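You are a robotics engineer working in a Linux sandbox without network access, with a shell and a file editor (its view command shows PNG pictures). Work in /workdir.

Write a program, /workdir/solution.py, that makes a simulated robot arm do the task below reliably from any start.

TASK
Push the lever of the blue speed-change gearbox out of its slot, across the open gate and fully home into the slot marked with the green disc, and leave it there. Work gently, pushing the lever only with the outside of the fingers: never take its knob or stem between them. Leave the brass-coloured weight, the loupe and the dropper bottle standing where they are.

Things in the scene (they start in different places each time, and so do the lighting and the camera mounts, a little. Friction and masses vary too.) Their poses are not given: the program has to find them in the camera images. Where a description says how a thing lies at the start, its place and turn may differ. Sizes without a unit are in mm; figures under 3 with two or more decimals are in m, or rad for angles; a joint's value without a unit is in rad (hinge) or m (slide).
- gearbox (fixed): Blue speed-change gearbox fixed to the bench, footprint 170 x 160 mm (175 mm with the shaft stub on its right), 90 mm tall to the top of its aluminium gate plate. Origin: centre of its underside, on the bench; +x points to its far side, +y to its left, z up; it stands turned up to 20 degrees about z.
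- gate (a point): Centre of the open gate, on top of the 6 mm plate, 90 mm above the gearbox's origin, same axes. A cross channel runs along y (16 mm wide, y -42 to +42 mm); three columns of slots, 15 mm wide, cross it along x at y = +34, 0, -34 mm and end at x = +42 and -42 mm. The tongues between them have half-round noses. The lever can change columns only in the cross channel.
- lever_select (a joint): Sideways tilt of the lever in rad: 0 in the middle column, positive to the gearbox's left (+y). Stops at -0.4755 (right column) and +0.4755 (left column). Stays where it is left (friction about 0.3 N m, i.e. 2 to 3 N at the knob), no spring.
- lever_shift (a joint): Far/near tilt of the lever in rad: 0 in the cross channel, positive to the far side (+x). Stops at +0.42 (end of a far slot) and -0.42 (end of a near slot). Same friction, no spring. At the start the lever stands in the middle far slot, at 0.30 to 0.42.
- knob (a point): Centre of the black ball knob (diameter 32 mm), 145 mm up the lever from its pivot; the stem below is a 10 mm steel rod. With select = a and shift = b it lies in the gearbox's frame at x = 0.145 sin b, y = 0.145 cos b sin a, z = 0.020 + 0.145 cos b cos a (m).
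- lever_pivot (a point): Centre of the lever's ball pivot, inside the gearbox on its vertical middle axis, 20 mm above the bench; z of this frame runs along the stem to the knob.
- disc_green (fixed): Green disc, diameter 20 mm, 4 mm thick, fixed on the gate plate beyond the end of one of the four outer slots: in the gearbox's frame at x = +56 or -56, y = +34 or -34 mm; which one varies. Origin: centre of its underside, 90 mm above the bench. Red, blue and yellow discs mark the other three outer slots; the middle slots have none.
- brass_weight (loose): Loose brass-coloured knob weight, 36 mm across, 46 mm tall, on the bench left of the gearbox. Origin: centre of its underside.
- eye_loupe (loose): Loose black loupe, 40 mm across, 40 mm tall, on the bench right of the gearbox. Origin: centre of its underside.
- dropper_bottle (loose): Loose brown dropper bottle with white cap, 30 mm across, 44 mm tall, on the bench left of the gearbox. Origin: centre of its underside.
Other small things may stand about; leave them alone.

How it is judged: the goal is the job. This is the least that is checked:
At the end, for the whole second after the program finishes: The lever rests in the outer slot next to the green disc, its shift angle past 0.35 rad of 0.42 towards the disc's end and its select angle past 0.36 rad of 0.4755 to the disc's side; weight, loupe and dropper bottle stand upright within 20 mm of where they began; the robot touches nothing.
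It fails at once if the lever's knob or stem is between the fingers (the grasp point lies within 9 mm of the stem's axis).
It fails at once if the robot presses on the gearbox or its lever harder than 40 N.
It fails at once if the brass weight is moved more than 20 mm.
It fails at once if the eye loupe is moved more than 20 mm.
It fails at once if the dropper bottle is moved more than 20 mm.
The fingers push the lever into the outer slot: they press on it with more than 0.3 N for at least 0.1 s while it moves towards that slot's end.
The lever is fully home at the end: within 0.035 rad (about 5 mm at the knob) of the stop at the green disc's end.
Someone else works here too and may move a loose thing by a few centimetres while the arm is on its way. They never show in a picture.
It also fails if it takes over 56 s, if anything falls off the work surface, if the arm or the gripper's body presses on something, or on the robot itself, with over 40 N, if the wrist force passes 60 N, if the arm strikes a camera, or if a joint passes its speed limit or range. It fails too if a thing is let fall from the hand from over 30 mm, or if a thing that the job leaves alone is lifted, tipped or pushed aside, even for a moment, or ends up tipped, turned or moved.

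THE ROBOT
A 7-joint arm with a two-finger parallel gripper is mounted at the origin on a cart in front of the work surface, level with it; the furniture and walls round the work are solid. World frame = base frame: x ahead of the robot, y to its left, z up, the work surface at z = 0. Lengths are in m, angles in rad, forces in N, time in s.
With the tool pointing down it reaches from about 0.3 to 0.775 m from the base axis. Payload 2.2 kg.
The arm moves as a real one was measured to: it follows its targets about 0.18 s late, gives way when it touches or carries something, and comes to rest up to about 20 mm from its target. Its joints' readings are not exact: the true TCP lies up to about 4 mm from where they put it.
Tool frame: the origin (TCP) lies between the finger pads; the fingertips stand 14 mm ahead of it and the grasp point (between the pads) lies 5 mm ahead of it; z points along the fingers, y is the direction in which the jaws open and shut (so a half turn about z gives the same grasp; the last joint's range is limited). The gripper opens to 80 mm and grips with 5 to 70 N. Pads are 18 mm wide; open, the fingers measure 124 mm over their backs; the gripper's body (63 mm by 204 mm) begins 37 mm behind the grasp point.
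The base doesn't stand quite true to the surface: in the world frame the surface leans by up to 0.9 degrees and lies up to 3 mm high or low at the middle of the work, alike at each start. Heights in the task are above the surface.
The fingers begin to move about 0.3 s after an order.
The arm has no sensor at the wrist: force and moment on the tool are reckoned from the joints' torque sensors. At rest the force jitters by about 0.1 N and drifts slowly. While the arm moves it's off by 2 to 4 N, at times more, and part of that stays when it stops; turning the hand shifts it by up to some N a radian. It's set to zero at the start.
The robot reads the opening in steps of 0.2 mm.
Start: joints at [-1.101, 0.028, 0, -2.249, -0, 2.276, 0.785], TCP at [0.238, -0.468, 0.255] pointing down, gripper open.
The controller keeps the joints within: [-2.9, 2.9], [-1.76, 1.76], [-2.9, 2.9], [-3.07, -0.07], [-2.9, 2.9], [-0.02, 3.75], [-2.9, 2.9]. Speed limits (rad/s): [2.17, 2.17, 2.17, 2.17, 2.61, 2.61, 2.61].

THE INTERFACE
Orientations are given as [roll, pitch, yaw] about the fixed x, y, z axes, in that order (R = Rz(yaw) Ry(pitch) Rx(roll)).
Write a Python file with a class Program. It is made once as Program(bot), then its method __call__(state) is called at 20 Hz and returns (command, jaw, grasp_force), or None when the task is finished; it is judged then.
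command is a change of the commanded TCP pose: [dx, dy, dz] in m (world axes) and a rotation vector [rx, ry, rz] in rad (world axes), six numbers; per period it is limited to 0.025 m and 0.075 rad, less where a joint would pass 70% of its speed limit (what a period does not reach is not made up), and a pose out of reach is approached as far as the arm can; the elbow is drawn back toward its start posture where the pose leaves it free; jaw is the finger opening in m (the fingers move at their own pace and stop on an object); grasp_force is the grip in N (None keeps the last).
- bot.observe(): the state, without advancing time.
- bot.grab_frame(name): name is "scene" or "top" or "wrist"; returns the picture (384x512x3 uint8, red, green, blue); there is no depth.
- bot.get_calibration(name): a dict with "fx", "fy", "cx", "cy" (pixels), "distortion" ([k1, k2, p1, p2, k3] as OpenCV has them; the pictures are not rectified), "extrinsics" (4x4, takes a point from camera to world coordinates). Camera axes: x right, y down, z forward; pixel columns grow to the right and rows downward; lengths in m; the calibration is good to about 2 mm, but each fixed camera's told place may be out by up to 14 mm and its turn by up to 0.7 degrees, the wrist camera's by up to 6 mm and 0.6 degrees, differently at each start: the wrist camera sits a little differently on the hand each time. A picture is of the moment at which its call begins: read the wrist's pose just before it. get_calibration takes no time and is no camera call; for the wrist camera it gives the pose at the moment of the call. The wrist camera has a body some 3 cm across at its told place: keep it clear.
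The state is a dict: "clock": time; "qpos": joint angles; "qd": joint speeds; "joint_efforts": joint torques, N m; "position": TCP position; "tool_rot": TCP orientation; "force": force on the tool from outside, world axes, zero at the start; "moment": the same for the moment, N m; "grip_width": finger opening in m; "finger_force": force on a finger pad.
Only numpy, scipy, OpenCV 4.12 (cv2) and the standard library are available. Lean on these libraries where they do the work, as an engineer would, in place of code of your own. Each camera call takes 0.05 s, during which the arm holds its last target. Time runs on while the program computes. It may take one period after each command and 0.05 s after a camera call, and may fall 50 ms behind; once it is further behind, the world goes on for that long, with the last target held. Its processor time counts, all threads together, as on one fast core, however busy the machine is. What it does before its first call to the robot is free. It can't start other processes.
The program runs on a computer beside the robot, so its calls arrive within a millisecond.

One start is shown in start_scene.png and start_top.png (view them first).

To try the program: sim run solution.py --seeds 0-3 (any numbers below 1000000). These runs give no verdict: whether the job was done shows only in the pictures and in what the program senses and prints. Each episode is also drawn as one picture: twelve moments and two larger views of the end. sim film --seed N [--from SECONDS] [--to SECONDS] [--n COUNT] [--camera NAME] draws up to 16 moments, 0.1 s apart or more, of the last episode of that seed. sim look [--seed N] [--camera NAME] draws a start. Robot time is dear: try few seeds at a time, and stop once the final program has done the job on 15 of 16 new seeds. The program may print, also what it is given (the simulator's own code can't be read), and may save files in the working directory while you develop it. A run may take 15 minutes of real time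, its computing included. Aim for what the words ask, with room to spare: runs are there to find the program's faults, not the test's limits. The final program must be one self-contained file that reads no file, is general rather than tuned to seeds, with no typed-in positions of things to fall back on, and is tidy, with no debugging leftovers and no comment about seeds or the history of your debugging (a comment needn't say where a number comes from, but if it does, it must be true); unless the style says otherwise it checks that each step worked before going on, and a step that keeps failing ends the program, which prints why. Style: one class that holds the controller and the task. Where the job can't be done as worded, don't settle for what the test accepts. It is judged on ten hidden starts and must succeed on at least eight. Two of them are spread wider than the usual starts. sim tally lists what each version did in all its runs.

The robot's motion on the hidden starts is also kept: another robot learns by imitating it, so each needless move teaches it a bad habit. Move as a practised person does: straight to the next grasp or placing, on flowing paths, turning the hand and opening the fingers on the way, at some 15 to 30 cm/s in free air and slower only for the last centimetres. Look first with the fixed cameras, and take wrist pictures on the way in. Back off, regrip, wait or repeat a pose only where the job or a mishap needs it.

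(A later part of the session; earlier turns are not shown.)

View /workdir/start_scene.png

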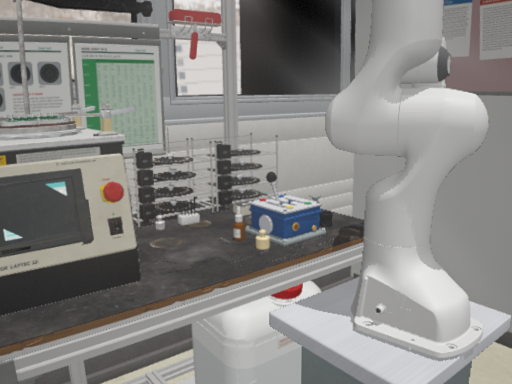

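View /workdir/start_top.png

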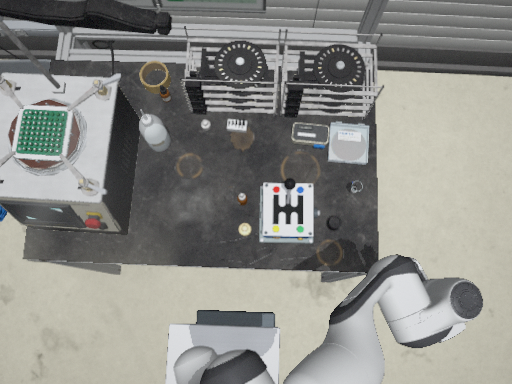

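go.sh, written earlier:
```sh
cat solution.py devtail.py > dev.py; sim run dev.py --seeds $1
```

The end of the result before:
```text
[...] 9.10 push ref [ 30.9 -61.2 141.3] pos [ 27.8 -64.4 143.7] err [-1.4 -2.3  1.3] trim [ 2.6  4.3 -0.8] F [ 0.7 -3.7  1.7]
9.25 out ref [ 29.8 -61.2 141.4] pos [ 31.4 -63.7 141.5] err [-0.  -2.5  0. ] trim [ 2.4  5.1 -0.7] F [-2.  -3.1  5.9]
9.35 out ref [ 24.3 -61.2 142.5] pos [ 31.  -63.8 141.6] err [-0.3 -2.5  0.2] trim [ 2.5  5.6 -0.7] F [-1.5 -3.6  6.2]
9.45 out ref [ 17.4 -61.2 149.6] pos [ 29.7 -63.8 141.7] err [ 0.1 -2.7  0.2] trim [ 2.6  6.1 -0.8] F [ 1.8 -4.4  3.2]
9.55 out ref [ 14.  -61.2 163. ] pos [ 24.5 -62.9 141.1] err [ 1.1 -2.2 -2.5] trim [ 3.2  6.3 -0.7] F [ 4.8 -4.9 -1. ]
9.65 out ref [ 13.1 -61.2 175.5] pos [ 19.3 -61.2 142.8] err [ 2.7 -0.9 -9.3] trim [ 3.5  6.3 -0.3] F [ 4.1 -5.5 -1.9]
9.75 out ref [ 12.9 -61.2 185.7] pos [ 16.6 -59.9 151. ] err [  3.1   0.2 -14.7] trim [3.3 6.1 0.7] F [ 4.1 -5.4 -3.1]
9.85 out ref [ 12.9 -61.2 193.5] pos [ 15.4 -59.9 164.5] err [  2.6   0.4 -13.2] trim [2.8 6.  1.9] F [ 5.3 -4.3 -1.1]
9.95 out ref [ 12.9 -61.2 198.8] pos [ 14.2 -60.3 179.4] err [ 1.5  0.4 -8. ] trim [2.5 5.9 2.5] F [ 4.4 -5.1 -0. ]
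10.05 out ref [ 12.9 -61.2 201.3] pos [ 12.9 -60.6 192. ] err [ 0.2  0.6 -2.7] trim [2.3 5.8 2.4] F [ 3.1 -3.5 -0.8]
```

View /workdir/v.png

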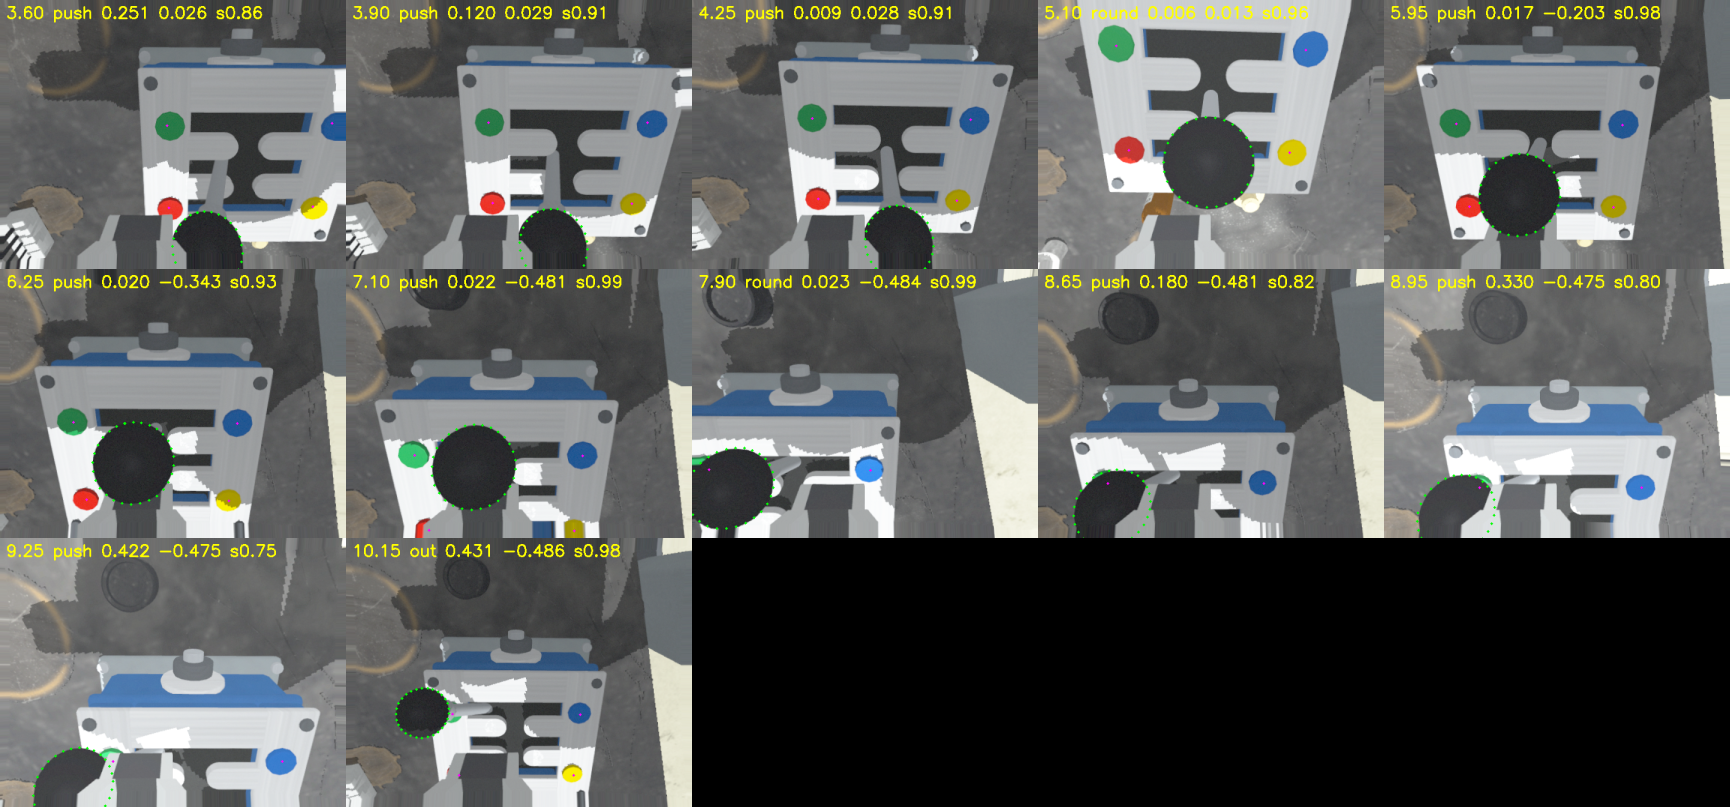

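```bash
cd /workdir; python3 - <<'E'
s=open('solution.py').read()
def rep(a,b):
    global s
    assert s.count(a)==1,a
    s=s.replace(a,b)
rep('''            reached = np.interp(''','''            before, reached = reached, np.interp(''')
rep('travel, slack, speed = -GAP, 0.0, TOUCH_SPEED','travel, reached, slack, speed = -GAP, -GAP, 0.0, TOUCH_SPEED')
rep('''            if reached > end - 0.001 or load > PUSH_FORCE_LIMIT:
''','''            stalled = travel > end - 0.001 and reached - before < 0.0002
            if reached > end - max(overtravel, COAST) or stalled or load > PUSH_FORCE_LIMIT:
''')
rep('''            if travel == end:
                deadline = min(deadline, clock + 2 * LAG)
''','')
open('solution.py','w').write(s)
E
sed -i 's/target=s.target,/target=s.target,trot=s.target_rotation,sl=s.sliding,/' devtail.py
sh go.sh 16; sh go.sh 7-8; sh go.sh 13;  python3 show.py x $(ls -tr d/r_* | tail -4| head -2); cp v.png v2.png;  python3 show.py x $(ls -tr d/r_* | tail -2)
```

View /workdir/v2.png

View /workdir/v.png

```text
seed 16: ran (19.2 s, 0.05 s of it while the program computed)
  peaks (forces smoothed over 0.04 s; joint_speed as a share of its limit): {'wrist_N': 13.21, 'joint_speed': 0.63}
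  printed:
    push 0 -1.0 t 3.25-4.70 [0.42 0.  ] -> [0.009 0.   ] dF max 4.3
    push 1 1.0 t 5.50-6.90 [0.008 0.005] -> [0.008 0.476] dF max 15.1
    push 0 1.0 t 11.35-12.35 [-0.247 -0.063] -> [-0.012 -0.063] dF max 4.8
    push 1 1.0 t 13.15-14.70 [-0.01  -0.043] -> [-0.01   0.476] dF max 5.0
    push 0 -1.0 t 15.55-16.90 [0.003 0.481] -> [-0.42   0.476] dF max 6.5
    The lever is home: shift -0.423, select 0.480 rad.
    d/r_611_-24.pkl
    rough [ 0.604 -0.032  0.     0.     0.    -0.105] box [ 0.6111 -0.0241 -0.001  -0.0018  0.0092 -0.1282] mount [0.0027 0.     0.0037] ('blue', 'yellow', 'green', 'red') cpu [0.037, 0.043, 0.046]
seed 16 drawn, picture: /workdir/pics/film_7_16.png
1 run
seed 7: ran (10.9 s)
  peaks (forces smoothed over 0.04 s; joint_speed as a share of its limit): {'wrist_N': 3.24, 'joint_speed': 0.41}
  printed:
    push 0 -1.0 t 2.95-4.35 [0.42 0.  ] -> [0.009 0.   ] dF max 5.9
    push 1 1.0 t 5.15-6.50 [0.006 0.026] -> [0.006 0.476] dF max 4.1
    push 0 -1.0 t 7.35-8.65 [-0.004  0.492] -> [-0.42   0.476] dF max 4.2
    The lever is home: shift -0.423, select 0.473 rad.
    d/r_502_-41.pkl
    rough [ 0.505 -0.038  0.     0.     0.    -0.157] box [ 0.5028 -0.0414 -0.0015 -0.0016  0.0055 -0.1974] mount [0.0003 0.0007 0.001 ] ('blue', 'red', 'green', 'yellow') cpu [0.034, 0.037, 0.045]
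seed 8: ran (11.1 s)
  peaks (forces smoothed over 0.04 s; joint_speed as a share of its limit): {'wrist_N': 3.11, 'joint_speed': 0.29}
  printed:
    push 0 -1.0 t 3.20-4.55 [0.42 0.  ] -> [0.012 0.   ] dF max 6.1
    push 1 1.0 t 5.35-6.70 [0.011 0.03 ] -> [0.011 0.476] dF max 4.8
    push 0 -1.0 t 7.55-8.85 [-0.012  0.498] -> [-0.42   0.476] dF max 4.9
    The lever is home: shift -0.430, select 0.474 rad.
    d/r_520_-4.pkl
    rough [ 0.523 -0.008  0.     0.     0.     0.209] box [ 0.5201 -0.0043 -0.0017 -0.0079  0.0141  0.1653] mount [0.0013 0.0013 0.0013] ('yellow', 'red', 'green', 'blue') cpu [0.027, 0.03, 0.048]
seed 7 drawn, picture: /workdir/pics/film_9_7.png
seed 8 drawn, picture: /workdir/pics/film_9_8.png
2 run
seed 13: ran (11.15 s)
  peaks (forces smoothed over 0.04 s; joint_speed as a share of its limit): {'wrist_N': 6.83, 'joint_speed': 0.42}
  printed:
    push 0 -1.0 t 3.20-4.60 [0.42 0.  ] -> [0.008 0.   ] dF max 5.0
    push 1 1.0 t 5.40-6.80 [0.006 0.02 ] -> [0.006 0.476] dF max 4.2
    push 0 1.0 t 7.65-8.90 [0.009 0.492] -> [0.42  0.476] dF max 6.6
    The lever is home: shift 0.414, select 0.464 rad.
    d/r_483_39.pkl
    rough [ 0.496  0.049  0.     0.     0.    -0.157] box [ 0.4832  0.0398 -0.002  -0.0028  0.0089 -0.1784] mount [ 0.0003 -0.0037  0.0027] ('green', 'red', 'blue', 'yellow') cpu [0.027, 0.028, 0.043]
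seed 13 drawn, picture: /workdir/pics/film_10_13.png
1 run
```

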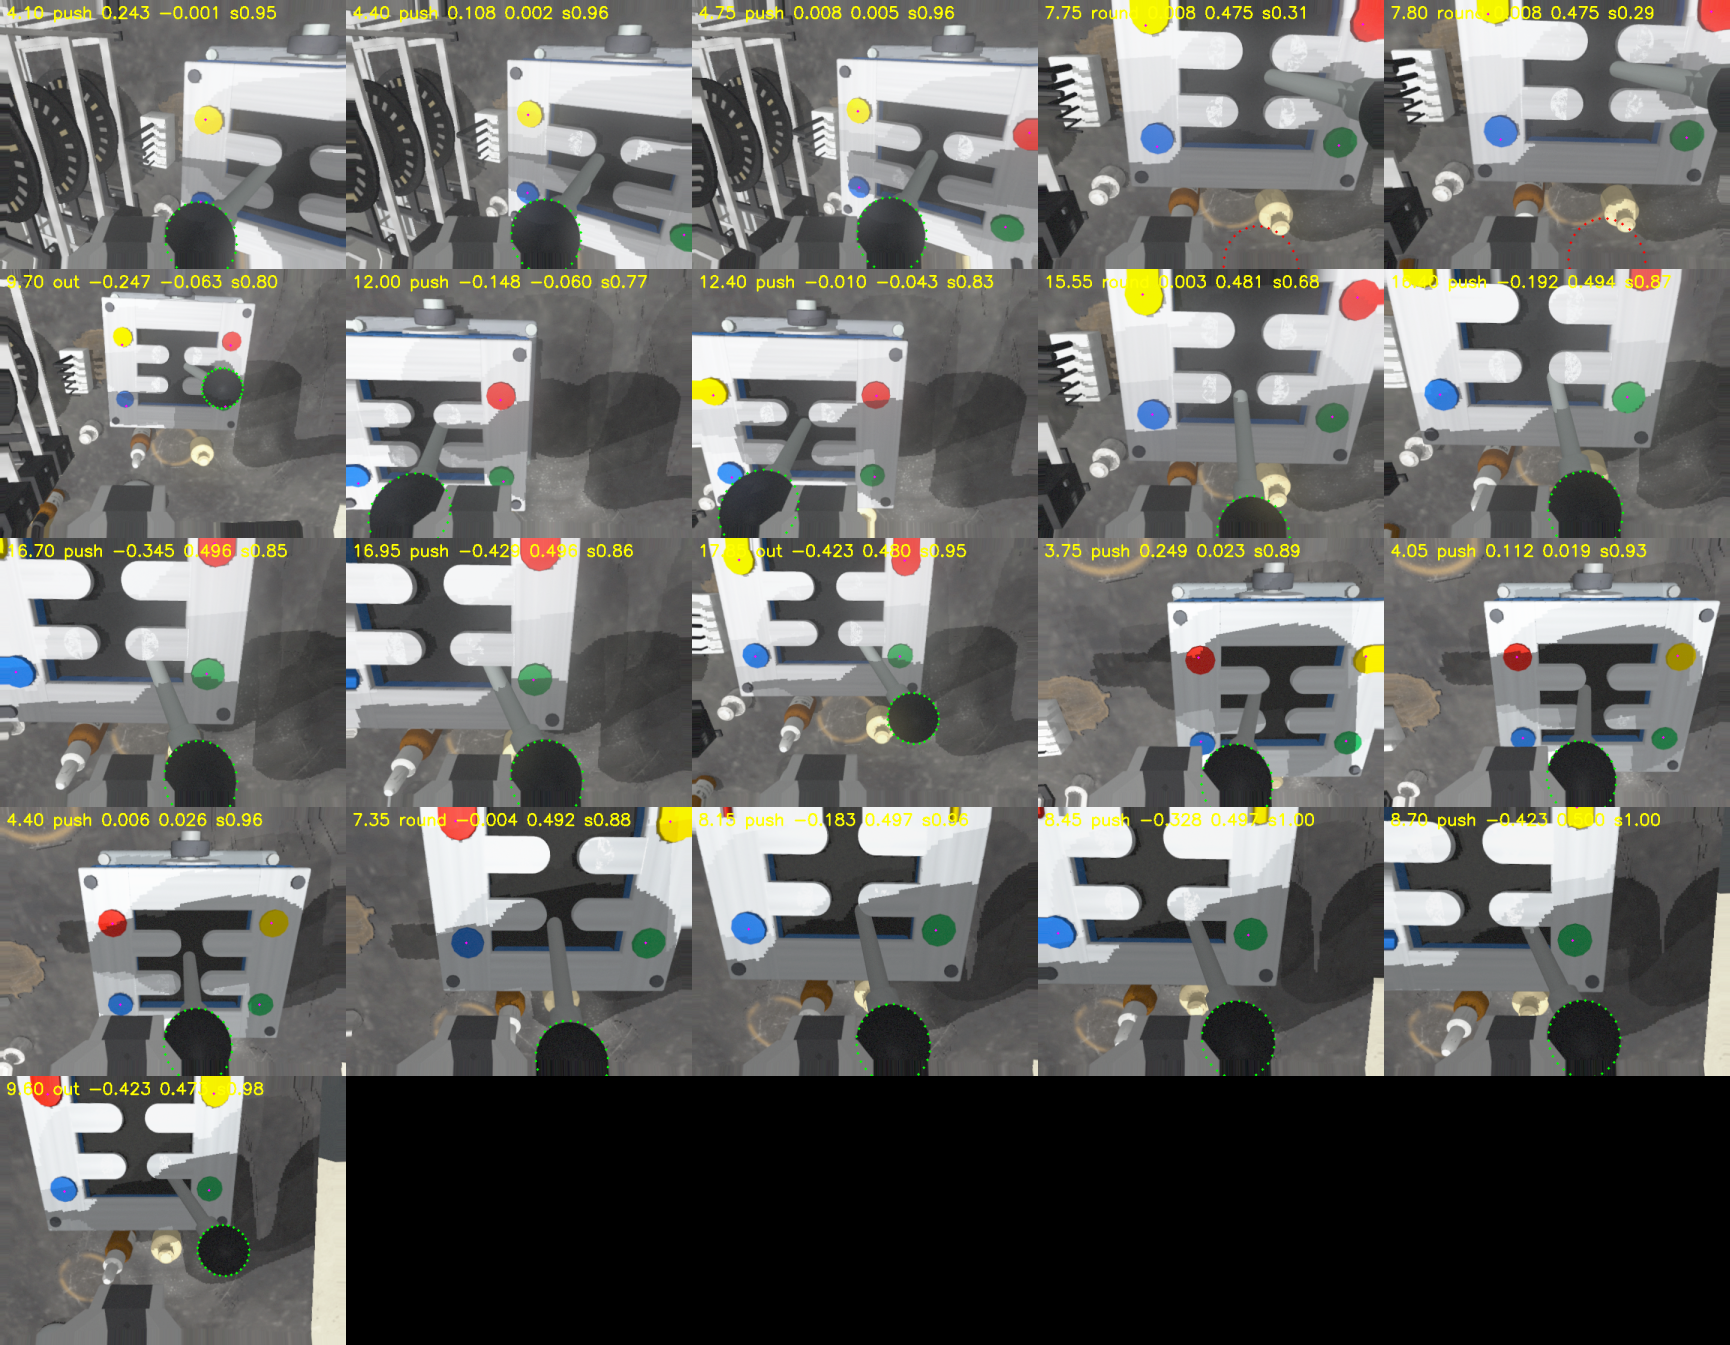

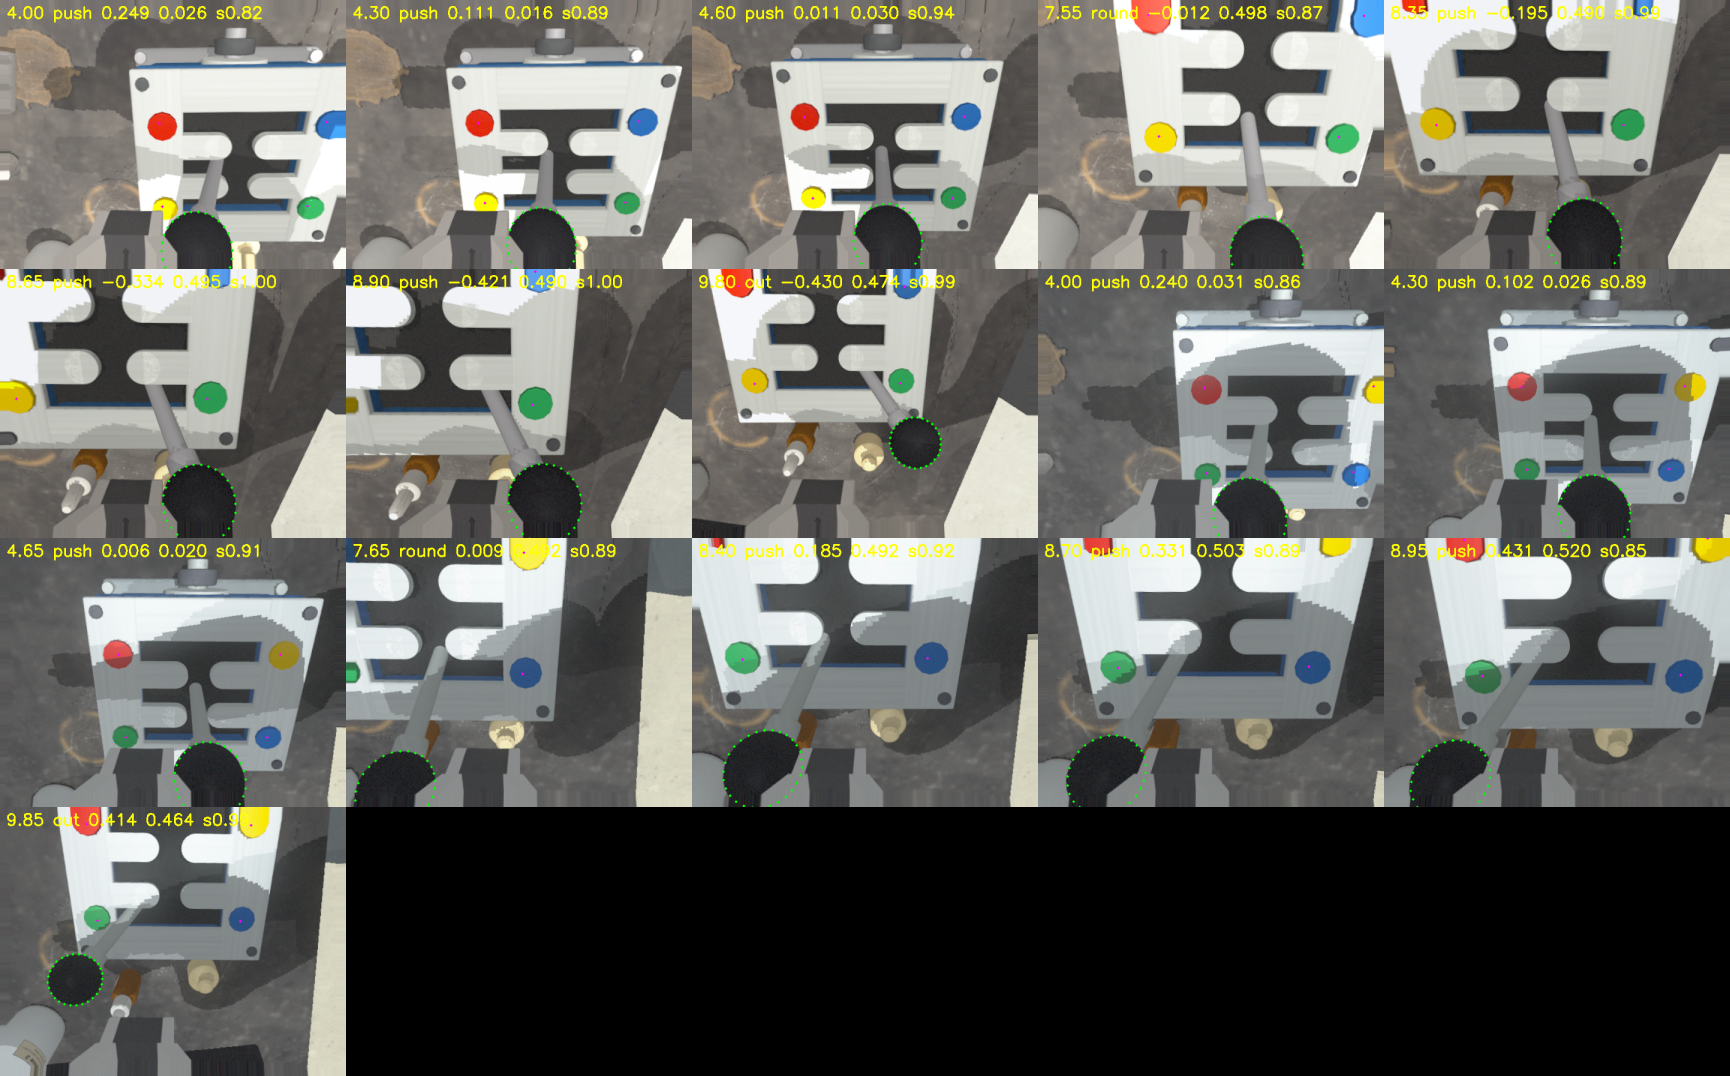

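```bash
cd /workdir; python3 show.py l d/r_611_-24.pkl | awk '$1>2.8&&$1<7.2'; cat > t10.py <<'E'
import sys,pickle,cv2,numpy as np,solution as S
from scipy.optimize import minimize
np.set_printoptions(precision=1,suppress=True,linewidth=200)
p=S.Program(None)
for f in sys.argv[1:]:
  d=pickle.load(open(f,'rb'));print(f)
  for l in d['looks']:
    if not l['ok']: continue
    v=l['view'];g=p.log_grey(v);c0=p.to_world(p.knob_centre(l['lever']),l['box']);real=cv2.erode(v['real'],np.ones((7,7))).astype(np.float32)
    t=np.linspace(0,6.28,120)[:,None]
    def sc(e):
        c=c0+e/1000;s=c-v['pose'][:3,3];D=np.linalg.norm(s);a=np.cross(s,[1,0,0]);a/=np.linalg.norm(a);b=np.cross(s/D,a);r=D*np.tan(np.arcsin(.016/D))
        i,o=[p.project(v,(c+(np.cos(t)*a+np.sin(t)*b)*(r+x))[None]) for x in(-.0004,.0004)]
        G=np.exp(g);return -(np.tanh((p.sample(G,o)-p.sample(G,i))/60)*p.sample(real,o)).mean()
    e=minimize(sc,np.zeros(3),method='Nelder-Mead',options=dict(initial_simplex=np.vstack([np.zeros(3),np.eye(3)]))).x
    T=v['tool'];p.box=l['box']
    print(' %.2f'%l['t'],l['ph'],l['lever']*1e3,'model in tool',(c0-T[:3,3])@T[:3,:3]*1e3,'free',(c0+e/1e3-T[:3,3])@T[:3,:3]*1e3,'len %.1f'%(1e3*np.linalg.norm(p.to_box(c0+e/1e3)-[0,0,.02])))
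E
python3 t10.py d/r_489_-71.pkl $(ls -tr d/r_* | tail -4)
```

```text
2.90 approach ref [ 91.5 -16.1 186.1] pos [ 71.4 -52.8 207.7] err [-10.8 -11.4   5.1] trim [ 3.3 -4.4  3.3] F [-1.   1.  -2.2]
3.00 approach ref [ 92.4  -8.5 179.8] pos [ 81.  -37.7 197.8] err [-5.6 -6.9  2.2] trim [ 3.8 -4.1  3.7] F [-1.  -0.1  0.1]
3.10 approach ref [ 92.3  -2.8 174.9] pos [ 88.2 -23.6 187.8] err [-3.3 -7.   2.5] trim [ 3.8 -4.4  4.4] F [-0.  -0.3  0.5]
3.20 approach ref [ 92.1   0.  172.6] pos [ 92.2 -12.5 179.1] err [-0.1 -4.3  0.1] trim [ 3.7 -4.4  5.1] F [-1.3 -1.8 -0.1]
3.30 push ref [ 89.1  -0.  167.6] pos [ 93.9  -5.7 173.1] err [ 1.6 -3.4 -1.2] trim [ 3.3 -4.5  5.9] F [-1.1 -1.4 -0.4]
3.40 push ref [ 83.7  -0.  167.5] pos [ 94.3  -2.5 169.9] err [ 2.4 -2.4 -1.2] trim [ 2.8 -4.2  6.6] F [-1.5 -0.6 -0. ]
3.50 push ref [ 77.1  -0.  170.7] pos [ 92.8  -2.2 168.4] err [ 4.6 -2.6  1.2] trim [ 2.5 -3.8  6.9] F [-1.  -0.7  0.2]
3.60 push ref [ 70.2  -0.  173.7] pos [ 88.3  -2.9 167.2] err [ 5.5 -3.5 -1. ] trim [ 2.1 -3.2  6.9] F [ 0.3 -0.2 -0.7]
3.70 push ref [ 63.2  -0.  176.3] pos [ 81.5  -3.2 168. ] err [ 5.4 -3.8 -3.4] trim [ 1.9 -2.6  7. ] F [-0.2 -0.9 -0.8]
3.80 push ref [ 56.1  -0.  178.7] pos [ 74.6  -2.6 171.1] err [ 5.5 -3.3 -3.1] trim [ 1.7 -2.   7.3] F [ 2.6 -2.   0.2]
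3.90 push ref [ 48.9  -0.  180.7] pos [ 68.7  -2.  175.9] err [ 6.7 -2.8 -1. ] trim [ 1.3 -1.6  7.3] F [ 2.6 -1.5 -0.2]
4.00 push ref [ 41.6  -0.  182.4] pos [ 62.1  -1.5 179.8] err [ 7.3 -2.4  0.7] trim [ 0.8 -1.2  6.9] F [ 1.8 -1.1 -0.5]
4.15 push ref [ 31.5  -0.  184.1] pos [ 51.3  -2.3 184.4] err [ 7.1 -2.5  1.6] trim [ 0.1 -0.6  6.1] F [ 1.9 -1.7 -0.7]
4.25 push ref [ 27.5  -0.  184.6] pos [ 44.5  -2.4 186.2] err [ 7.6 -2.7  2.2] trim [-0.4 -0.2  5.6] F [ 2.4 -1.8  0.1]
4.40 push ref [ 23.5  -0.  185. ] pos [ 34.5  -2.5 188.6] err [ 5.3 -2.8  3.6] trim [-1.2  0.5  4.5] F [ 1.1 -2.5  0.6]
4.50 push ref [ 22.3  -0.  185. ] pos [ 29.1  -2.5 189.5] err [ 2.8 -2.7  4.3] trim [-1.5  1.   3.6] F [ 0.9 -3.2  1.2]
4.60 push ref [ 22.3  -0.  185. ] pos [ 25.1  -2.6 190. ] err [ 1.3 -2.6  4.8] trim [-1.5  1.5  2.7] F [ 0.7 -3.7  2.2]
4.75 round ref [ 23.3  -0.5 185. ] pos [ 22.2  -1.5 189.5] err [-0.7 -2.4  5.2] trim [-1.4  2.2  1.2] F [ 0.3 -4.   2.7]
4.85 round ref [ 27.7  -4.  184.6] pos [ 21.9  -1.5 189.5] err [-1.1 -2.2  5.2] trim [-1.2  2.7  0.1] F [ 0.8 -4.4  2.9]
4.95 round ref [ 31.4 -13.  182.6] pos [ 22.4  -1.6 189.5] err [-1.9 -1.1  5. ] trim [-1.   3.1 -0.9] F [-1.2 -3.6  2.8]
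5.05 round ref [ 28.6 -24.9 178.7] pos [ 24.2  -2.1 187.1] err [-4.2  3.4  3. ] trim [-0.8  3.4 -1.6] F [-1.9 -1.2  2.4]
5.15 round ref [ 21.  -33.9 174.6] pos [ 26.5  -5.6 183.1] err [-3.7 10.1  1.5] trim [-0.2  3.  -1.7] F [-1.4  2.   5.9]
5.25 round ref [ 11.9 -37.4 171.6] pos [ 26.4 -14.1 181.5] err [ 0.6 12.7  3.8] trim [ 0.6  1.9 -1.7] F [1.4 4.1 4.3]
5.35 round ref [  4.6 -35.1 170.2] pos [ 21.1 -25.6 179.9] err [2.9 8.9 6. ] trim [ 1.2  0.9 -2.3] F [1.3 1.8 2.1]
5.45 round ref [  1.2 -31.8 170. ] pos [ 17.6 -31.5 178.3] err [8.  4.7 7.1] trim [ 1.3  0.  -3.3] F [9.4 1.8 2.9]
5.55 push ref [  1.2 -27.1 170. ] pos [ 17.7 -31.6 177.8] err [14.3  1.   7.5] trim [-0.5 -0.8 -4.7] F [11.6 -0.4  4.6]
5.65 push ref [  1.2 -21.3 170. ] pos [ 17.6 -31.4 177.7] err [16.4 -2.4  7.6] trim [-3.4 -1.  -6.2] F [10.7 -1.1  5.5]
5.75 push ref [  1.2 -14.6 169.7] pos [ 17.5 -30.9 177.6] err [15.8 -6.8  7.4] trim [-6.7 -0.5 -7.7] F [10.1 -3.2  8.6]
5.85 push ref [  1.2  -7.6 169. ] pos [ 16.5 -28.1 177.6] err [14.5 -9.7  7.4] trim [-9.8  0.6 -9.2] F [ 6.1 -4.7 10.3]
5.95 push ref [  1.2  -0.7 168. ] pos [ 11.9 -20.3 174.8] err [ 9.9 -8.3  5. ] trim [-12.1   1.5 -10.3] F [ 3.  -3.7  6.8]
6.05 push ref [  1.2   6.2 166.7] pos [  3.8  -9.3 167.2] err [ 2.3 -3.3 -1.7] trim [-13.1   1.5 -10.2] F [ 1.1 -1.8  3.3]
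6.15 push ref [  1.2  13.  165.1] pos [ -3.6   0.5 160.3] err [-4.8  0.4 -7.5] trim [-12.5   0.7  -8.9] F [-1.5 -2.5  2.6]
6.25 push ref [  1.2  19.7 163.1] pos [ -6.    7.5 156.9] err [-7.3  0.9 -9.4] trim [-11.2  -0.4  -6.9] F [-2.8 -2.2  0.9]
6.35 push ref [  1.2  26.3 160.8] pos [ -7.2  13.3 154.8] err [-8.5  0.1 -9.8] trim [-9.7 -1.3 -4.7] F [-4.1 -1.8  0.8]
6.45 push ref [  1.2  32.8 158.2] pos [ -7.7  19.1 153.3] err [-9.1 -0.8 -9.2] trim [-8.  -2.1 -2.6] F [-4.7 -1.9 -0.1]
6.55 push ref [  1.2  37.6 156. ] pos [ -6.7  25.1 153. ] err [-8.2 -1.5 -7.2] trim [-6.4 -2.6 -0.7] F [-3.6 -1.3 -0.2]
6.65 push ref [  1.2  40.6 154.6] pos [ -4.9  31.3 152.9] err [-6.4 -1.9 -4.7] trim [-5.1 -3.1  0.7] F [-3.9 -1.6 -1.1]
6.75 push ref [  1.2  42.5 153.6] pos [ -3.3  36.8 152.4] err [-4.6 -0.9 -3.3] trim [-4.1 -3.4  1.7] F [-3.3 -2.  -0.8]
6.85 push ref [  1.2  43.6 153. ] pos [ -2.1  40.7 151.5] err [-3.4  0.1 -2.8] trim [-3.4 -3.8  2.4] F [-3.9 -1.8 -0.3]
6.95 round ref [  2.9  40.8 153. ] pos [ -1.4  43.  150.5] err [-2.5  0.5 -2.9] trim [-2.9 -4.1  3.1] F [-3.7 -1.9  0.8]
7.05 round ref [  9.1  36.1 153. ] pos [ -0.6  43.2 149.9] err [-2.   0.2 -3. ] trim [-2.5 -4.2  3.8] F [-3.8 -1.3  0.3]
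7.15 round ref [ 21.   35.4 153.2] pos [  0.7  40.2 150.3] err [-3.2  0.8 -2.7] trim [-2.3 -3.9  4.4] F [-3.3 -0.1 -0.4]
d/r_489_-71.pkl
 3.60 push [250.5  26. ] model in tool [-7.9 30.3  8.5] free [-7.4 30.1  8.4] len 145.2
 3.90 push [120.  29.] model in tool [-8.3 30.7 11.2] free [-7.  29.7  9.7] len 146.6
 4.25 push [ 9.  27.5] model in tool [-6.6 30.5 11.6] free [-6.  29.9 11.1] len 145.5
 5.10 round [ 6.  12.5] model in tool [41.5 13.7  0.8] free [42.3 13.8 -1.1] len 146.8
 5.95 push [  17. -203.] model in tool [24.4 -0.2  5.6] free [24.9 -0.3  4.9] len 145.8
 6.25 push [  20. -343.] model in tool [24.6 -1.2  5.6] free [24.7 -1.3  5.7] len 145.0
 7.10 push [  21.5 -481.5] model in tool [24.9 -2.8  2.7] free [24.9 -2.8  2.6] len 145.0
 7.90 round [  23.  -484.5] model in tool [ 12.4 -41.4   5.5] free [ 12.1 -41.7   5.7] len 144.7
 8.65 push [ 180.  -481.5] model in tool [ -1.1 -29.6   8.1] free [ -3.2 -31.   10.5] len 142.2
 8.95 push [ 329.5 -475.5] model in tool [ -3.  -30.2   6.6] free [ -4.1 -30.6   8.3] len 143.3
 9.25 push [ 422.  -475.5] model in tool [ -3.2 -28.7   4.1] free [ -5.7 -30.5   7. ] len 142.4
 10.15 out [ 430.5 -486. ] model in tool [  0.4 -48.5  60.2] free [  1.4 -47.8  58.7] len 146.3
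d/r_611_-24.pkl
 4.10 push [243.   -1.5] model in tool [-2.2 30.4  9.7] free [-2.2 29.8  9.6] len 145.4
 4.40 push [107.5   1.5] model in tool [-2.7 30.3 12.2] free [-2.6 29.8 12. ] len 145.4
 4.75 push [8.  4.5] model in tool [-2.3 30.1 12.8] free [-2.4 29.7 13.2] len 144.8
 9.70 out [-247.5  -63. ] model in tool [ 22.9  56.7 108.4] free [ 22.5  57.  109.7] len 143.8
 12.00 push [-148.  -60.] model in tool [ -0.2 -28.6   5.2] free [ -2.8 -31.1   9. ] len 140.7
 12.40 push [-10.5 -43. ] model in tool [ -0.2 -28.4   7.8] free [ -1.7 -29.6   9.3] len 143.4
 15.55 round [  3. 481.] model in tool [-12.2  36.4   4. ] free [-13.4  36.7   4.8] len 144.8
 16.40 push [-192.5  494. ] model in tool [ 0.2 30.1  5.9] free [-0.1 29.8  6.9] len 144.1
 16.70 push [-345.   495.5] model in tool [-1.1 29.9  7.3] free [-1.6 29.7  8.9] len 143.9
 16.95 push [-429.5  495.5] model in tool [-1.  30.1  7.6] free [-1.2 29.7  8.6] len 144.1
 17.85 out [-423.  480.] model in tool [-1.5 48.2 57.6] free [-2.3 48.5 59.2] len 144.1
d/r_502_-41.pkl
 3.75 push [249.  23.] model in tool [-6.7 30.1  6.5] free [-6.5 29.9  6.3] len 145.3
 4.05 push [112.   18.5] model in tool [-7.3 29.7  9.5] free [-6.5 29.6  8.6] len 145.9
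 4.40 push [ 6. 26.] model in tool [-7.4 30.1 10.9] free [-6.6 29.6 10.2] len 145.6
 7.35 round [ -4.5 492. ] model in tool [-10.3  42.3   5.3] free [-9.9 42.   4.1] len 145.9
 8.15 push [-183.5  497. ] model in tool [-0.8 30.7  5.2] free [ 0.8 30.4  3.1] len 146.0
 8.45 push [-328.  497.] model in tool [-0.1 30.4  6.8] free [ 1.5 30.   4.7] len 145.8
 8.70 push [-423.  500.] model in tool [-0.5 30.6  7.7] free [ 1.3 30.   5.7] len 145.6
 9.60 out [-423.   472.5] model in tool [-0.  50.1 55.6] free [ 0.1 50.2 55.7] len 145.0
d/r_520_-4.pkl
 4.00 push [249.  26.] model in tool [-8.6 29.9  6.2] free [-9.1 30.1  7.1] len 144.1
 4.30 push [110.5  15.5] model in tool [-8.8 29.6  9.3] free [-8.8 29.7  9.3] len 145.0
 4.60 push [10.5 29.5] model in tool [-7.4 29.8 10.7] free [-8.5 29.7 11.3] len 144.5
 7.55 round [-12. 498.] model in tool [-10.2  44.1   4.8] free [-10.4  43.9   4.2] len 145.7
 8.35 push [-195.5  489.5] model in tool [ 0.4 31.   4.5] free [ 1.1 30.6  3.1] len 145.8
 8.65 push [-334.   494.5] model in tool [ 0.4 30.7  6.4] free [ 1.9 30.1  4.6] len 145.6
 8.90 push [-421.5  490. ] model in tool [ 1.  30.4  6.2] free [ 1.9 30.1  5.4] len 145.1
 9.80 out [-430.5  473.5] model in tool [ 1.1 50.8 56.6] free [ 1.5 50.6 56.1] len 145.2
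d/r_483_39.pkl
 4.00 push [240.  31.] model in tool [-6.8 31.3  6. ] free [-5.7 31.   4.8] len 146.2
 4.30 push [101.5  26. ] model in tool [-6.9 31.   8.5] free [-5.1 30.2  6. ] len 147.5
 4.65 push [ 6. 20.] model in tool [-6.1 30.8  8.8] free [-5.8 30.2  8.4] len 145.4
 7.65 round [  9. 492.] model in tool [ -9.8 -41.2   6.9] free [ -8.4 -40.3   5.2] len 145.8
 8.40 push [184.5 492. ] model in tool [  0.6 -30.7   8.7] free [  1.5 -29.7   6.9] len 146.0
 8.70 push [331. 503.] model in tool [ -1.7 -31.6   7.9] free [ -0.2 -30.6   6.1] len 145.5
 8.95 push [431. 520.] model in tool [ -3.9 -32.6   7. ] free [ -0.3 -30.1   2.8] len 145.7
 9.85 out [414.  463.5] model in tool [  1.4 -47.7  57.1] free [  1.  -47.9  57.8] len 144.7
```

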